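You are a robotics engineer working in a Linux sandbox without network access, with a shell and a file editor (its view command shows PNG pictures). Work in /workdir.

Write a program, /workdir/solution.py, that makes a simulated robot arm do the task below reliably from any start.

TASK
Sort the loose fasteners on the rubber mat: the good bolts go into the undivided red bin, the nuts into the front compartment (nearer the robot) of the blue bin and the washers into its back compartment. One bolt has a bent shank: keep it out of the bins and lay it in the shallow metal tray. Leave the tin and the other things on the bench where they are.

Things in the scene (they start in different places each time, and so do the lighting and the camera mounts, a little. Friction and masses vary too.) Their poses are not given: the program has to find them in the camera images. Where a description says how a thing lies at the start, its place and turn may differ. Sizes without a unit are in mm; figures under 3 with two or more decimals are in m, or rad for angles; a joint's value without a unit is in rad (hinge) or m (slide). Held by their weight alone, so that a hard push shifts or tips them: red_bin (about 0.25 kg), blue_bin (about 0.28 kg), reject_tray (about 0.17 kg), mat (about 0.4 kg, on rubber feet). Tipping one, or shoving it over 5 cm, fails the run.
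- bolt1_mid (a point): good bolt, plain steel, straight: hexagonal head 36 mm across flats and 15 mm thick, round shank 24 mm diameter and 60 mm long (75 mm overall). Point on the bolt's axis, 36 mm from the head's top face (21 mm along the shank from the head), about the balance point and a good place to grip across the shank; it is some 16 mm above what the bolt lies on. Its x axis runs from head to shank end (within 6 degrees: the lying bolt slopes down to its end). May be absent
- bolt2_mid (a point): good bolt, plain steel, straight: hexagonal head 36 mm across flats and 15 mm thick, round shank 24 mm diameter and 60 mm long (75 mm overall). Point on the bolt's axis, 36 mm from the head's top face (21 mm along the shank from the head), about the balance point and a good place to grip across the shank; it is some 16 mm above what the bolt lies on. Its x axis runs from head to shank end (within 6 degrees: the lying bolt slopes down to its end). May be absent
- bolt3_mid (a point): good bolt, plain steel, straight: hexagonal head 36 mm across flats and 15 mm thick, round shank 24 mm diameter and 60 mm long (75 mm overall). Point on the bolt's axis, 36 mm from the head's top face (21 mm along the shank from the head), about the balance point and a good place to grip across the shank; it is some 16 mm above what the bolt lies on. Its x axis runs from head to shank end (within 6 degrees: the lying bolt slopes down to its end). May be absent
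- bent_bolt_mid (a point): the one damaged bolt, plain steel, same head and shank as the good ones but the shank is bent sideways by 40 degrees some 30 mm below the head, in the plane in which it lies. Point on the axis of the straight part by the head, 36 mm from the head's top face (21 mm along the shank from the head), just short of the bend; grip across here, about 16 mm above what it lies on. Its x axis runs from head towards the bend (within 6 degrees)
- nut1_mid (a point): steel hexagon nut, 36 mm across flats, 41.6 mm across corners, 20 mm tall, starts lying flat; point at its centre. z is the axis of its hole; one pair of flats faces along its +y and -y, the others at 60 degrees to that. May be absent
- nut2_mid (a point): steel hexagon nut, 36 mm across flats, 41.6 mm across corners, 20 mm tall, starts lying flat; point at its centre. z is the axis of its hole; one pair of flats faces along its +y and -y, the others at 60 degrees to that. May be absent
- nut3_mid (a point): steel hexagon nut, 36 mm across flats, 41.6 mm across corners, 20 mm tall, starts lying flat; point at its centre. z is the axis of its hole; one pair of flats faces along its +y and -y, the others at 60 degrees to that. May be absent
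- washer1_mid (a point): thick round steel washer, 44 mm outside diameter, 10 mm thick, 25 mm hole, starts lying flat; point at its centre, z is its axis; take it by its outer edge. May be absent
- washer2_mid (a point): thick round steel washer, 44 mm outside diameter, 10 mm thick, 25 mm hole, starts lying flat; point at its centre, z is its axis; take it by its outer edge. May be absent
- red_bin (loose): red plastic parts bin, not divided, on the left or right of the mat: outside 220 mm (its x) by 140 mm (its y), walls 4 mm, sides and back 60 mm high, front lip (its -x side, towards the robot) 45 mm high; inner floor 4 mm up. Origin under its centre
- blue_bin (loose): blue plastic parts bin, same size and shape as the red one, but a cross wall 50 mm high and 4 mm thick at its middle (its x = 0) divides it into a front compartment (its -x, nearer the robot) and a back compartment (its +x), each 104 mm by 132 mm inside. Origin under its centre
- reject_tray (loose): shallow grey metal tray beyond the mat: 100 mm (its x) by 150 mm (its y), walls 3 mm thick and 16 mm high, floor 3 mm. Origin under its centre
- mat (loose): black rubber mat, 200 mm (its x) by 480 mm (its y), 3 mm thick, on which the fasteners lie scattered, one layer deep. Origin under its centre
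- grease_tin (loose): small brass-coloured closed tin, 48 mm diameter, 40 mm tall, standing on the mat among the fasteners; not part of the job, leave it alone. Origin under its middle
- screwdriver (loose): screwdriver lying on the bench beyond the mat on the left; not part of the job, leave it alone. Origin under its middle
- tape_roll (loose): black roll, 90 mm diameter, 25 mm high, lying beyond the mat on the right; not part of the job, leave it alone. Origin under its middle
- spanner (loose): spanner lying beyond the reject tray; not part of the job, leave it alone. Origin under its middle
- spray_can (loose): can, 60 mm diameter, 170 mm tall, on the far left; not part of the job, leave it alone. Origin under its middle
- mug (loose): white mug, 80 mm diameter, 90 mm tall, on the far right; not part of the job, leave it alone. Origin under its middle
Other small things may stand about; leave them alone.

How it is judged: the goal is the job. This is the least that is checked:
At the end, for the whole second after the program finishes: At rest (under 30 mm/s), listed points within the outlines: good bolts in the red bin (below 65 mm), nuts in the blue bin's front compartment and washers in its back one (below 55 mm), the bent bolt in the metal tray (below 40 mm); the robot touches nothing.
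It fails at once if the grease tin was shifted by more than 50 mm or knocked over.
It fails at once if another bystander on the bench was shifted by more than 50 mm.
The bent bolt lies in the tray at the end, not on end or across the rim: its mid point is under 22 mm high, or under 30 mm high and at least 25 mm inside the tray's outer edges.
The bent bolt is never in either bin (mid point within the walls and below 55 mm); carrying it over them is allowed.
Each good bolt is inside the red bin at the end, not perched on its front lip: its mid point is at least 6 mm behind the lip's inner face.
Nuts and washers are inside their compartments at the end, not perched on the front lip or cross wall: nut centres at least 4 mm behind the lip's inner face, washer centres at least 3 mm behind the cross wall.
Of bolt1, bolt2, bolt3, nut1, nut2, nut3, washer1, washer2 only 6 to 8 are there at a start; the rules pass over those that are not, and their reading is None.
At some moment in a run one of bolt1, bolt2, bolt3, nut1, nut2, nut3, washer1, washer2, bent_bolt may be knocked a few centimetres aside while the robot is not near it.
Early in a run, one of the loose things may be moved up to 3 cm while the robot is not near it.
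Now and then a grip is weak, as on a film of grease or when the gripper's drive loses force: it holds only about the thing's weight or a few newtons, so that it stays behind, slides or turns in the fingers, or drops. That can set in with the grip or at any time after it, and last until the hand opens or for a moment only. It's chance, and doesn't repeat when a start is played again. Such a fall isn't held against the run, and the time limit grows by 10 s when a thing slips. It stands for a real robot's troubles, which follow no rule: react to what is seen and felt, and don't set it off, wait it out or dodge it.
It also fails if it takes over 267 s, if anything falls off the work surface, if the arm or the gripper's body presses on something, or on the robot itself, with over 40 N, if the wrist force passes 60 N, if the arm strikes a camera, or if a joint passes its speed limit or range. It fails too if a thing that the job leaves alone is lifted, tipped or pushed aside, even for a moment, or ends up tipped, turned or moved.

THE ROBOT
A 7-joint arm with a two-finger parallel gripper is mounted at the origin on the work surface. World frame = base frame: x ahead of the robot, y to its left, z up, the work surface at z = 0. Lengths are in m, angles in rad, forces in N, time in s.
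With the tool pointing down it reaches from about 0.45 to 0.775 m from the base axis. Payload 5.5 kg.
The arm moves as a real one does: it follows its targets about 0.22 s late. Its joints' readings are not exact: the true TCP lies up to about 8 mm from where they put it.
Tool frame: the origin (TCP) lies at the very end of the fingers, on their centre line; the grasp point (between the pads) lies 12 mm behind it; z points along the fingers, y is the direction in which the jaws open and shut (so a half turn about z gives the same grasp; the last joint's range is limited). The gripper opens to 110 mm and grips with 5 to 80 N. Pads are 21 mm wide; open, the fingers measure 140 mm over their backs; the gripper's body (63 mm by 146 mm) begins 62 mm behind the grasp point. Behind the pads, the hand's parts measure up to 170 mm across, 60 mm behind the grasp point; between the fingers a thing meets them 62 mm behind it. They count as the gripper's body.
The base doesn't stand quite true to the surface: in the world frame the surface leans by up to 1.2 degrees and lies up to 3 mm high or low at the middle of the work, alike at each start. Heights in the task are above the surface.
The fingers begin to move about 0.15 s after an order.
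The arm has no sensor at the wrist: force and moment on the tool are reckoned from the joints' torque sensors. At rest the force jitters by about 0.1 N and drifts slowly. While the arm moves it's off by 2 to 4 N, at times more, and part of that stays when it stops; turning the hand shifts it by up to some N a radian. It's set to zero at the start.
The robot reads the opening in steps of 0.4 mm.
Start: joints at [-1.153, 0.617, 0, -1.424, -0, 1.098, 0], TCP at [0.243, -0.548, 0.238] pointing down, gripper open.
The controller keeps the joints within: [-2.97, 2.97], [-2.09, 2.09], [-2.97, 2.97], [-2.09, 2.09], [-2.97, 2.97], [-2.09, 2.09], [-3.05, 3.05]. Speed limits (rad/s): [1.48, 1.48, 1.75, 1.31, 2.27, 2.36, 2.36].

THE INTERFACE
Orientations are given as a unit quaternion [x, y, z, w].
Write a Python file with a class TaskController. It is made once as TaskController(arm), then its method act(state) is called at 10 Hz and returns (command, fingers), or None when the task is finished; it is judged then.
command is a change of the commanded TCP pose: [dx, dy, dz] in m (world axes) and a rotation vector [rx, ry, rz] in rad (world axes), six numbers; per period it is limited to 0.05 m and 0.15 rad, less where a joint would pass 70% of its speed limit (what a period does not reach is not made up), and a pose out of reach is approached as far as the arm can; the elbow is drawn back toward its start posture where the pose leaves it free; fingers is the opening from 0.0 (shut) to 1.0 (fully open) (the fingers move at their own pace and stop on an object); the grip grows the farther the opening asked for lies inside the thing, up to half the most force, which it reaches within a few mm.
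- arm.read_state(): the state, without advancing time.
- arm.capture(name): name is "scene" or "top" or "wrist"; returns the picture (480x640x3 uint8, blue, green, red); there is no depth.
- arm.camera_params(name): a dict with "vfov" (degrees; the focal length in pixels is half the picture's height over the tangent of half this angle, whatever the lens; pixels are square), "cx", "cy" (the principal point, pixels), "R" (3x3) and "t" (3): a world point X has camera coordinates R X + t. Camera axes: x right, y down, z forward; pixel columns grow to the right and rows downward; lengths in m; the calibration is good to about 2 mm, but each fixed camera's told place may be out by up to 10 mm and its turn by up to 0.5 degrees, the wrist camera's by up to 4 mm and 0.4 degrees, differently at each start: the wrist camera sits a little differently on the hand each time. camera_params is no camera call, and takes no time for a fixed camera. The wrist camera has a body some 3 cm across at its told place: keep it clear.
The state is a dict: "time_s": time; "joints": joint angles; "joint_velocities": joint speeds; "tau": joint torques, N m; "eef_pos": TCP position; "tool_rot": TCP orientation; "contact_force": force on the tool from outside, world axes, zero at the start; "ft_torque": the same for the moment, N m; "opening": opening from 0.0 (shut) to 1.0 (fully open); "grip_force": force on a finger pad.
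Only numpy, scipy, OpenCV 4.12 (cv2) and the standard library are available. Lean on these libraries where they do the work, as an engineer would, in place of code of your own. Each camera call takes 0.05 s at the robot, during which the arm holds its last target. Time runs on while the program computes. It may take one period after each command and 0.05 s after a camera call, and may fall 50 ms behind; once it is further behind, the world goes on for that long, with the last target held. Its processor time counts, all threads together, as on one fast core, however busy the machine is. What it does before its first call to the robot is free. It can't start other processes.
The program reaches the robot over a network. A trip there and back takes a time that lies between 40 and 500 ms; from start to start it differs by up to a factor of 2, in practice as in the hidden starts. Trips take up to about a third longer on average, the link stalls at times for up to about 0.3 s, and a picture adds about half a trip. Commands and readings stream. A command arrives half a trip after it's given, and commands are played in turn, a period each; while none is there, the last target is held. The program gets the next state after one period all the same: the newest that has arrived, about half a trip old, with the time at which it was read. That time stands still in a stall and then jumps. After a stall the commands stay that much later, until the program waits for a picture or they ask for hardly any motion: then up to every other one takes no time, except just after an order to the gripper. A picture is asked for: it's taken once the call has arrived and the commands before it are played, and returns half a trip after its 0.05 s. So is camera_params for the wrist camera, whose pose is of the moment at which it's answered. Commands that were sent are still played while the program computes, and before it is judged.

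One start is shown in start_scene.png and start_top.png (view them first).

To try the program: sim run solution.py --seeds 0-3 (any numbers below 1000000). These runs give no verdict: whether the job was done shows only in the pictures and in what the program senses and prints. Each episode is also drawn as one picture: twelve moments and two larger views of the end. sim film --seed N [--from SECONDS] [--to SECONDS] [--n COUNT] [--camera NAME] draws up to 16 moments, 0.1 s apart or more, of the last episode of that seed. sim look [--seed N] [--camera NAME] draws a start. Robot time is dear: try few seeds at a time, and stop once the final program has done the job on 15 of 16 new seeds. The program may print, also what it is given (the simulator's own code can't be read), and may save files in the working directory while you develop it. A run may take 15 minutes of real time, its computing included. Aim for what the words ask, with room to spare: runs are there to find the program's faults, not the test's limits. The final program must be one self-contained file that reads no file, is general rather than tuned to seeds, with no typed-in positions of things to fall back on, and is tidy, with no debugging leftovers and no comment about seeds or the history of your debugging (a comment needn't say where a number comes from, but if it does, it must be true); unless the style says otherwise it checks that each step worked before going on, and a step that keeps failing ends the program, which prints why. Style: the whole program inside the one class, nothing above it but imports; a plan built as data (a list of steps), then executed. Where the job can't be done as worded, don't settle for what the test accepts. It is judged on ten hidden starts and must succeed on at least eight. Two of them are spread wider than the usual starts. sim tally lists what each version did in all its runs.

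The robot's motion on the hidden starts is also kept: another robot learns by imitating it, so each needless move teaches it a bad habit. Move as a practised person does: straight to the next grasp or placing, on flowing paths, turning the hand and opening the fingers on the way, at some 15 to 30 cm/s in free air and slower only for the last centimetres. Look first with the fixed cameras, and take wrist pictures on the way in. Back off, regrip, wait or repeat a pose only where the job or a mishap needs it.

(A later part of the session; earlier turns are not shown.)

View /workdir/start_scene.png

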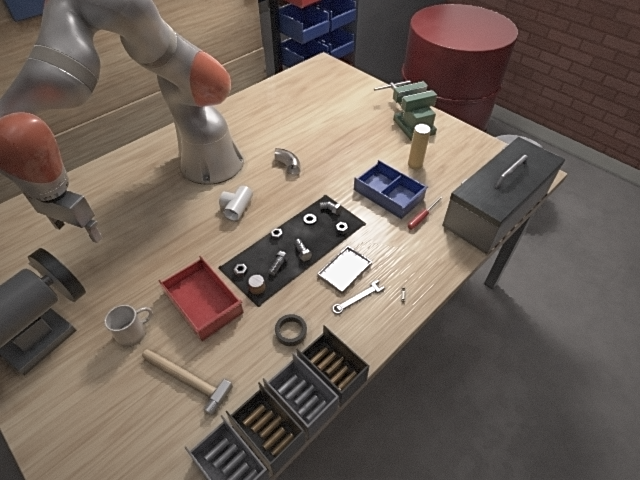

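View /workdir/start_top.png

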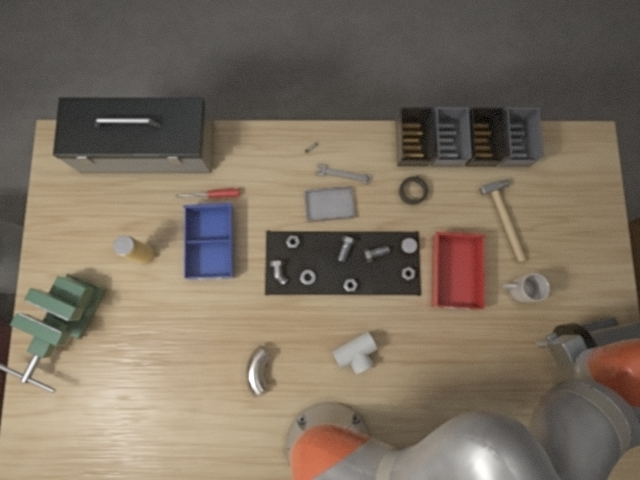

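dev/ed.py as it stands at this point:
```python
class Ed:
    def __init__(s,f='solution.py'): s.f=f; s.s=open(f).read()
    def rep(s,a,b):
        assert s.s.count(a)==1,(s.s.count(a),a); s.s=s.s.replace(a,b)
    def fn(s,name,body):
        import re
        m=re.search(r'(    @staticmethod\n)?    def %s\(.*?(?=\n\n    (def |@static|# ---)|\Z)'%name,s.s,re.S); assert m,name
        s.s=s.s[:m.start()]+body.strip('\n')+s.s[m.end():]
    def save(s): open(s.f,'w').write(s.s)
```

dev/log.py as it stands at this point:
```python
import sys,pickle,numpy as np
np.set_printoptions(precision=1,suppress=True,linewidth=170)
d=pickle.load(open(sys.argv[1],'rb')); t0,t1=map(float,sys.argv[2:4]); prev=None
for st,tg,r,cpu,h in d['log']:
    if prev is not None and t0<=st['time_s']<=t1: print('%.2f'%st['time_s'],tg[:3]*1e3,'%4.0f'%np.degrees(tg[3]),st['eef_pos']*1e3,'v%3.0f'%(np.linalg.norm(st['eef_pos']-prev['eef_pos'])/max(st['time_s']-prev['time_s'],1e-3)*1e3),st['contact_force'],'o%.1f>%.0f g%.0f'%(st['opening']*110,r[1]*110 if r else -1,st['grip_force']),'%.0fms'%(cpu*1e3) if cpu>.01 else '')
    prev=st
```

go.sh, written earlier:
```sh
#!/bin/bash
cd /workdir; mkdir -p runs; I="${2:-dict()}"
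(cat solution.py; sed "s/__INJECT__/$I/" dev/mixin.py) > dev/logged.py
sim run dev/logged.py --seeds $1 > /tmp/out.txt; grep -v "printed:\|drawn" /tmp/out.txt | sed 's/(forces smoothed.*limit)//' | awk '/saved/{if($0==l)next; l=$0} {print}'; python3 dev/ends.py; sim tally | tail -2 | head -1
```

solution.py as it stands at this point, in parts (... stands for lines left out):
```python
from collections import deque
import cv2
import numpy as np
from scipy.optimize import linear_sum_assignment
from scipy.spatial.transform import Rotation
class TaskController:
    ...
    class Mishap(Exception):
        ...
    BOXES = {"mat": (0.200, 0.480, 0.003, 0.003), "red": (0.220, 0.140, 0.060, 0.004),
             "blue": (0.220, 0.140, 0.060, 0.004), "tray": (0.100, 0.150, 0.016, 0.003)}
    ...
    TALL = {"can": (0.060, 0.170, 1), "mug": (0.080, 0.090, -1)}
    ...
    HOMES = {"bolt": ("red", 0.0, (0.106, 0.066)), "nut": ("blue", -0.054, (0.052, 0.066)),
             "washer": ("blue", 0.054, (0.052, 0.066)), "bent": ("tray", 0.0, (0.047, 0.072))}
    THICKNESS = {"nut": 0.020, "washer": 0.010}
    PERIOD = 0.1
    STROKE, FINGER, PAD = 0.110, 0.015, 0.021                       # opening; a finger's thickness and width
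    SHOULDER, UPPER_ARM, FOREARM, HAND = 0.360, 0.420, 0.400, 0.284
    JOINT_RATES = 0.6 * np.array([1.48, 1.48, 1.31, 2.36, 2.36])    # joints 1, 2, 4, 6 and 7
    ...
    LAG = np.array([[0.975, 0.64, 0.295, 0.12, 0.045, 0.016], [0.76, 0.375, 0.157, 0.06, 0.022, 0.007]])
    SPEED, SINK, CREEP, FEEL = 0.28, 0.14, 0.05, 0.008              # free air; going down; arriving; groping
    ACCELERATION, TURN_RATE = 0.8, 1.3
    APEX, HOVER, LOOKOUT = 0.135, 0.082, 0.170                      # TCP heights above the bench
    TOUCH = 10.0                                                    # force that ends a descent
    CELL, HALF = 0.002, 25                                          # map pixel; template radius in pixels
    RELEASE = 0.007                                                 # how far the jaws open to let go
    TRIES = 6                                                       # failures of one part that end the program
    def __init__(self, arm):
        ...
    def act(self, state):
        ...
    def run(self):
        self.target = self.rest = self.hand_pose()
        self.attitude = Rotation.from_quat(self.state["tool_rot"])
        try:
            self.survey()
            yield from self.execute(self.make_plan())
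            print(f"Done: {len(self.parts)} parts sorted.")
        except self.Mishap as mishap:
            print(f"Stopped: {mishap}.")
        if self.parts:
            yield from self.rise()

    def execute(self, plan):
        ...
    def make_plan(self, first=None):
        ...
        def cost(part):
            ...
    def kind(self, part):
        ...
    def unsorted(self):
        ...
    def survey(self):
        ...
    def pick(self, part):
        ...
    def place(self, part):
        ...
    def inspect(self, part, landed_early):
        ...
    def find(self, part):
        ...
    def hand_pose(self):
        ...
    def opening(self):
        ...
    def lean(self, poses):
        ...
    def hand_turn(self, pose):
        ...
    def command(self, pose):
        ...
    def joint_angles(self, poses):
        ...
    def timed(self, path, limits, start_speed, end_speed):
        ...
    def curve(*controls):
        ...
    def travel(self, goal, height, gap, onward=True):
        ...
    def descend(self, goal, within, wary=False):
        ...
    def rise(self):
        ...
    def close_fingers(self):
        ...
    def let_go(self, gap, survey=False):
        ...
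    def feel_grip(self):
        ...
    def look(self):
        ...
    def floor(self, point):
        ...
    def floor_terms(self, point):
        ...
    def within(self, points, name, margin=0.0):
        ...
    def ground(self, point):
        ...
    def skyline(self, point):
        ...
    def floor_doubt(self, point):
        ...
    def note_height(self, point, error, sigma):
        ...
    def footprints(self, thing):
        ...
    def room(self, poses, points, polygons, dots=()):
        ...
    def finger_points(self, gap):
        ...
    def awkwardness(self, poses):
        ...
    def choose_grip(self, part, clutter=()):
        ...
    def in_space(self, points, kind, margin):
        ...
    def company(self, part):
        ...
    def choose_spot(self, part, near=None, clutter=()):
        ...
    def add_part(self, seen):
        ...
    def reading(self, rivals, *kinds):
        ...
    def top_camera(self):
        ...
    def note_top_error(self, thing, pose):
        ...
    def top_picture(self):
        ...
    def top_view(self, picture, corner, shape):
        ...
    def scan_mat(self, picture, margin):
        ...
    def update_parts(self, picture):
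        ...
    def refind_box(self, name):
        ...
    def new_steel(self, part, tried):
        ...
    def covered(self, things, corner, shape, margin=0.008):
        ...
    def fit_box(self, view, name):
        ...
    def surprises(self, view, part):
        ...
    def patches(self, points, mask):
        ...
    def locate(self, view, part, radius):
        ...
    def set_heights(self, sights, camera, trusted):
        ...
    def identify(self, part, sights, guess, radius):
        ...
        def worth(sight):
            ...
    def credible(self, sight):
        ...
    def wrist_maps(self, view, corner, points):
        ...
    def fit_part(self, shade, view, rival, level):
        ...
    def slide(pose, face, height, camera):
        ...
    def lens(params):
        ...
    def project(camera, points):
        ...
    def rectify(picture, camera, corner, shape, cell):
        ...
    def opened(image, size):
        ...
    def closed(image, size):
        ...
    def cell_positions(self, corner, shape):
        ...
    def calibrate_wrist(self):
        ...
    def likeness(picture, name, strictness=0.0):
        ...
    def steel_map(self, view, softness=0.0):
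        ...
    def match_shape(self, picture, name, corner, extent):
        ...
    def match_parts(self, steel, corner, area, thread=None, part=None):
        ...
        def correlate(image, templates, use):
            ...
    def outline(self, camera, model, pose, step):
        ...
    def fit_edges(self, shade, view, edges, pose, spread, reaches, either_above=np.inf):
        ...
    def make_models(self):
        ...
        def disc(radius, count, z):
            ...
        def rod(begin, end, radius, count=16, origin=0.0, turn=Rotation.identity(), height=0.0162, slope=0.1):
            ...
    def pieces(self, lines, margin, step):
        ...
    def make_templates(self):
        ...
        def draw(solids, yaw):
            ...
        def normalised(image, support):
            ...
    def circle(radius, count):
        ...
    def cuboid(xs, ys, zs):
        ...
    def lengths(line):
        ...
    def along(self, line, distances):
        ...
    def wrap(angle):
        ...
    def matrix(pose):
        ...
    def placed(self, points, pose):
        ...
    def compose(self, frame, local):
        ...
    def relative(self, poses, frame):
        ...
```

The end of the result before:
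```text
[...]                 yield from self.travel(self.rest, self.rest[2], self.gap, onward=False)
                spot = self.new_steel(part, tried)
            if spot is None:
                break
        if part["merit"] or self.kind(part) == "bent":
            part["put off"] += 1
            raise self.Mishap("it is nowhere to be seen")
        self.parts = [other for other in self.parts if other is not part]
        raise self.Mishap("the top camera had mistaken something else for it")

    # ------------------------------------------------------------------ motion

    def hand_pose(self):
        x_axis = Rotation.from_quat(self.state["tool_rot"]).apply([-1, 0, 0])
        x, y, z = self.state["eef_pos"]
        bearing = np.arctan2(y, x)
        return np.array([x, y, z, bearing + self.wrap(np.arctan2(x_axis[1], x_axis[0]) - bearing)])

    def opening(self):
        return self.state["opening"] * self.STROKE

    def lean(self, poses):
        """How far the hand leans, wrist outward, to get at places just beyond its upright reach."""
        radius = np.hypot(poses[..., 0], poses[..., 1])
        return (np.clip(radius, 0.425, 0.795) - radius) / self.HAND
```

```bash
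cd /workdir && export OPENBLAS_NUM_THREADS=1; cat > /tmp/e.py <<'E'
import sys,re; sys.path.insert(0,'dev')
from ed import Ed
e=Ed()
e.rep('''            print(f"Stopped: {mishap}.")
        if self.parts:
''','''            print(f"Stopped: {mishap}.")
        if self.parts and not self.held:
''')
e.save()
E
python3 /tmp/e.py; mv runs/*.pkl inj/; dev/go.sh 21-23 "{2:12,5:7,7:17}"
```

View /workdir/pics/ends.png

```text
seed 21: ran (97.37 s, 1.62 s of it while the program computed)
  peaks : {'wrist_N': 11.68, 'joint_speed': 0.59}
    saved /workdir/runs/r_37779.pkl
      INJECT drop bolt [ 0.557 -0.002  0.123]
    13.4 s, place bolt: it slipped from the fingers.
      wary at 18.5
      wary at 29.2
      INJECT drop nut [0.559 0.182 0.071]
    38.1 s, place nut: it slipped from the fingers.
    39.2 s, pick bolt: the wrist camera does not show it.
      wary at 45.2
      INJECT drop nut [ 0.535 -0.05   0.135]
    55.2 s, place nut: it slipped from the fingers.
      wary at 60.8
      wary at 72.5
    90.1 s, place bolt: it slipped from the fingers.
    Done: 8 parts sorted.
seed 22: ran (91.12 s, 1.77 s of it while the program computed)
  peaks : {'wrist_N': 13.42, 'joint_speed': 0.6}
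    saved /workdir/runs/r_38004.pkl
      wary at 5.9
      INJECT drop washer [ 0.498 -0.174  0.133]
    15.8 s, place washer: it slipped from the fingers.
      wary at 30.2
      INJECT drop bolt [0.419 0.165 0.063]
    40.3 s, place bolt: it slipped from the fingers.
      INJECT drop nut [0.486 0.1   0.135]
    53.1 s, place nut: it slipped from the fingers.
    55.5 s, pick nut: there is no room for the fingers.
      wary at 71.2
      wary at 84.7
    Done: 9 parts sorted.
seed 23: ran (69.2 s, 1.35 s of it while the program computed)
  peaks : {'wrist_N': 9.15, 'joint_speed': 0.59}
    saved /workdir/runs/r_35749.pkl
      wary at 7.7
      INJECT drop nut [0.476 0.336 0.134]
      wary at 17.4
    17.6 s, place nut: it slipped from the fingers.
      INJECT drop bolt [0.552 0.081 0.065]
    36.8 s, place bolt: it slipped from the fingers.
      INJECT drop nut [0.495 0.314 0.134]
      wary at 50.0
    50.2 s, place nut: it slipped from the fingers.
      wary at 56.0
    Done: 8 parts sorted.
3 run
version 14, dev/logged.py: 3 runs, on seeds 21-23; peak wrist force 13 N, highest fall 97 mm, largest shift of a thing to be left alone 0 mm
```

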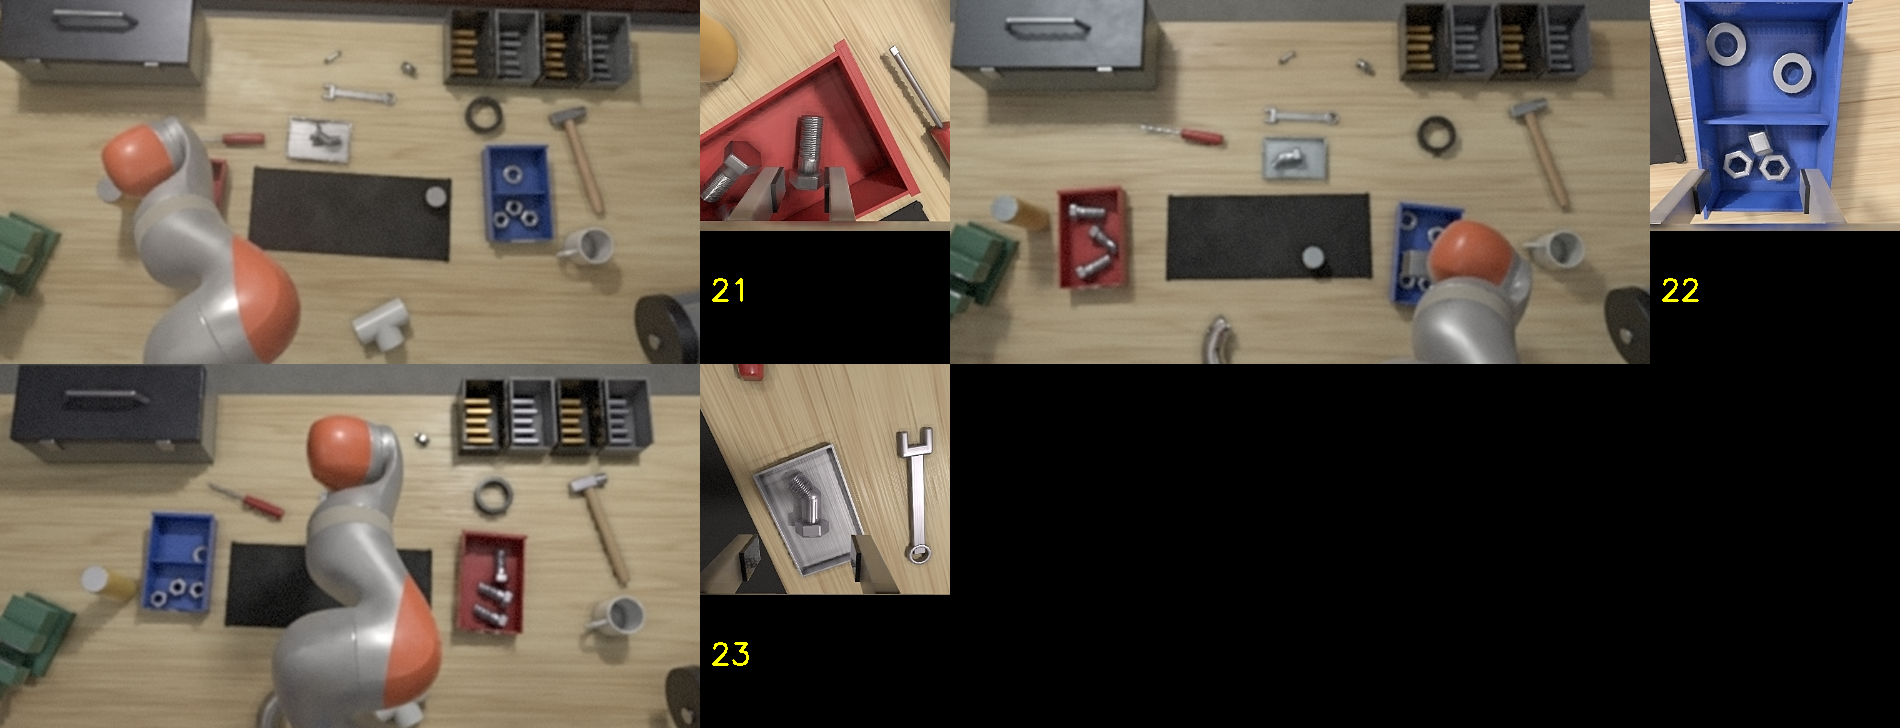

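```bash
cd /workdir && export OPENBLAS_NUM_THREADS=1; python3 - <<'E'
import pickle,glob,numpy as np
for f in sorted(glob.glob('runs/*.pkl')+glob.glob('old/*.pkl')):
    try: d=pickle.load(open(f,'rb'))
    except Exception: continue
    L=d['log']; out=[]
    for i,(st,tg,r,cpu,h) in enumerate(L[:-1]):
        if h and r and r[1]==0 and st['grip_force']<25: out.append('%.1f:o%.1f g%.0f%s'%(st['time_s'],st['opening']*110,st['grip_force'],'*' if not L[i-1][4] else ''))
    print(f,' '.join(out[:14]))
E
python3 dev/log.py runs/r_37779.pkl 88 91; python3 dev/log.py runs/r_38004.pkl 3.5 5
```

```text
old/r_10274.pkl 12.9:o43.6 g3 13.0:o43.6 g1
old/r_10590.pkl 38.6:o23.5 g17 38.7:o23.5 g17 38.8:o23.5 g17 38.9:o23.2 g17
old/r_25531.pkl 
old/r_32752.pkl 
old/r_34348.pkl 
old/r_36486.pkl 42.9:o42.9 g22 43.0:o43.6 g2 43.1:o43.6 g2
old/r_38266.pkl 5.7:o43.2 g9
old/r_38434.pkl 4.9:o35.8 g17 12.4:o35.8 g11
old/r_38627.pkl 
old/r_39965.pkl 6.7:o43.2 g13 6.8:o43.2 g10 6.9:o43.2 g10 7.0:o43.2 g10 7.1:o43.2 g10 7.2:o43.2 g10 7.3:o43.2 g10 7.7:o43.2 g10 7.8:o43.2 g10 7.9:o43.2 g10
old/r_42196.pkl 
old/r_43063.pkl 
old/r_43530.pkl 43.1:o23.5 g16 43.2:o23.5 g16 43.3:o20.0 g17
old/r_47076.pkl 19.5:o35.8 g15 19.6:o35.8 g10
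old/r_54362.pkl 28.7:o43.2 g15 28.8:o43.2 g14 28.9:o43.2 g14 29.0:o43.2 g14 29.1:o43.2 g14 29.2:o43.2 g14 29.3:o43.2 g14 29.4:o43.2 g14 29.5:o43.2 g14 29.6:o43.2 g14 29.7:o43.2 g14 29.8:o43.2 g14 29.9:o43.2 g14 30.0:o43.2 g14
runs/r_35749.pkl 4.6:o42.9 g23 4.7:o42.9 g23 4.8:o42.9 g23 4.9:o42.9 g23 5.0:o42.9 g23 5.1:o42.9 g23 5.2:o42.9 g23 5.3:o42.9 g23 5.4:o42.9 g23 5.5:o42.9 g23 5.6:o42.9 g23 5.7:o42.9 g23 5.8:o42.9 g23 5.9:o42.9 g23
runs/r_37779.pkl 13.1:o26.0 g0 13.2:o27.1 g0 37.8:o39.0 g0 37.9:o39.4 g0 54.9:o39.0 g0 55.0:o39.4 g0 89.7:o23.5 g17 89.8:o23.5 g17 89.9:o20.0 g18
runs/r_38004.pkl 4.4:o35.8 g17 15.4:o46.7 g0 15.6:o46.7 g0 40.0:o26.7 g0 40.1:o27.1 g0 52.8:o38.7 g0 52.9:o39.4 g0
88.19 [418.6 130.5  63. ]   34 [418.7 130.   88.9] v  3 [0.1 0.2 1.9] o52.0>52 g0 
88.29 [418.6 130.5  49.6]   34 [418.8 130.1  86.9] v 21 [-0.2  1.3  2.2] o52.0>52 g0 
88.39 [418.6 130.5  38. ]   34 [418.9 130.2  79.4] v 75 [-0.8  1.6  0.5] o52.0>52 g0 
88.49 [418.6 130.5  29.6]   34 [418.9 130.4  68.5] v109 [0.9 1.  1.6] o52.0>52 g0 
88.59 [418.6 130.5  23.5]   34 [418.9 130.5  56.6] v118 [0.1 1.1 1.9] o52.0>52 g0 
88.68 [418.6 130.5  18.6]   34 [418.8 130.5  46.3] v113 [-1.1  0.4  1.3] o52.0>52 g0 
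88.79 [418.6 130.5  14.4]   34 [418.8 130.5  35.9] v 96 [-1.2  1.   2.1] o52.0>52 g0 
88.89 [418.6 130.5  14.4]   34 [418.7 130.5  28.4] v 75 [-1.   0.1  0.9] o52.0>52 g0 
88.99 [418.6 130.5  14.4]   34 [418.7 130.5  22.4] v 60 [-1.3 -0.5 -0.2] o52.0>52 g0 
89.09 [418.6 130.5  14.4]   34 [418.6 130.5  18. ] v 44 [-1.2 -0.3 -0.3] o52.0>0 g0 
89.18 [418.6 130.5  14.4]   34 [418.6 130.5  15.9] v 22 [-0.8  0.2 -0.3] o52.0>0 g0 
89.29 [418.6 130.5  14.4]   34 [418.6 130.5  14.9] v  9 [-1.5  0.5 -0.2] o52.0>0 g0 
89.38 [418.6 130.5  14.4]   34 [418.6 130.5  14.6] v  4 [-0.7  0.5 -0.4] o29.2>0 g0 
89.49 [418.6 130.5  21.2]   34 [418.6 130.5  14.5] v  1 [-1.8  0.2  5. ] o23.2>0 g40 
89.58 [418.6 130.5  35.6]   34 [418.7 130.5  14.5] v  0 [-0.5  0.5  1.4] o23.2>0 g40 
89.69 [418.6 130.5  55. ]   34 [418.6 130.5  15.3] v  8 [-1.  -0.1 -2.9] o23.5>0 g17 
89.79 [420.3 131.8  72.1]   34 [418.5 130.5  20.1] v 48 [-1.6  0.8 -4.8] o23.5>0 g17 
89.88 [430.  139.8  90.7]   35 [418.7 130.5  29.6] v103 [-2.   3.5 11. ] o20.0>0 g18 
89.98 [433.8 143.   94.5]   36 [419.1 130.7  44.3] v148 [-1.6 -0.4 -2.1] o2.8>0 g0 
90.08 [431.9 141.4  93.8]   36 [420.9 132.2  60.8] v166 [-1.9  1.3 -1.1] o0.4>52 g0 29ms
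90.19 [426.5 137.   91.8]   35 [426.4 136.7  77.8] v171 [-0.   0.9  1.4] o0.4>52 g0 
90.29 [418.7 130.5  88.9]   34 [430.4 140.   87.3] v108 [0.6 1.2 3. ] o0.4>52 g0 
90.39 [418.  131.3  77.1]   41 [430.9 140.4  91. ] v 38 [1.4 1.2 1.2] o26.4>52 g0 113ms
90.72 [417.7 131.6  63.6]   44 [420.1 131.7  89.3] v 43 [ 0.4 -0.  -0.1] o52.0>52 g0 
90.82 [417.7 131.6  50. ]   44 [419.3 131.1  87.1] v 24 [-0.7 -0.5  2.1] o52.0>52 g0 
90.92 [417.7 131.6  38.3]   44 [418.6 131.1  79.7] v 74 [-0.5 -0.4  1.2] o52.0>52 g0 
3.58 [430.7 -97.7  18.4]  -81 [430.6 -97.9  37.6] v 83 [0.1 0.5 2.4] o55.9>56 g0 
3.67 [430.7 -97.7  18.4]  -81 [430.7 -97.8  31.6] v 66 [1.1 0.3 1.8] o55.9>56 g0 
3.77 [430.7 -97.7  18.4]  -81 [430.7 -97.8  26.1] v 55 [0.5 0.1 1.4] o55.9>56 g0 
3.88 [430.7 -97.7  18.4]  -81 [430.7 -97.7  21.7] v 41 [ 0.5 -0.7 -0.2] o55.9>0 g0 
3.98 [430.7 -97.7  18.4]  -81 [430.7 -97.7  19.8] v 20 [ 0.2 -0.2  0.3] o55.9>0 g0 
4.08 [430.7 -97.7  18.4]  -81 [430.7 -97.7  19. ] v  9 [0.1 0.4 1.2] o55.9>0 g0 
4.18 [430.7 -97.7  24.9]  -81 [430.7 -97.8  18.6] v  3 [-0.1  0.3  4.8] o35.5>0 g40 
4.28 [430.7 -97.7  38.7]  -81 [430.7 -97.8  18.6] v  1 [-1.1  0.4  9.7] o35.5>0 g40 
4.38 [430.7 -97.8  59.7]  -81 [430.6 -97.7  19.4] v  8 [ 0.6 -0.3  0.3] o35.8>0 g17 
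4.47 [ 429.1 -101.2   85.6]  -81 [430.6 -97.7  23.3] v 43 [-0.5  0.1 -2.4] o35.5>0 g40 
4.58 [ 424.1 -111.8  109.3]  -81 [430.7 -97.7  34.2] v101 [-1.5 -1.6 -3.4] o35.5>0 g40 
4.67 [ 415.5 -129.6  126. ]  -81 [430.7 -98.2  49.3] v164 [-1.7  1.5 -2.5] o35.5>0 g40 
4.69 [ 404.6 -151.4  134.1]  -81 [430.7 -98.4  52.6] v197 [-0.4  0.8 -1.9] o35.5>0 g40 
4.69 [ 394.2 -171.6  135.1]  -81 [430.7 -98.4  52.6] v  0 [-0.4  0.8 -1.9] o35.5>0 g40 
4.98 [ 384.9 -188.8  131.7]  -81 [ 425.6 -109.8  102.5] v176 [-0.2 -0.6  0.8] o35.5>0 g40
```

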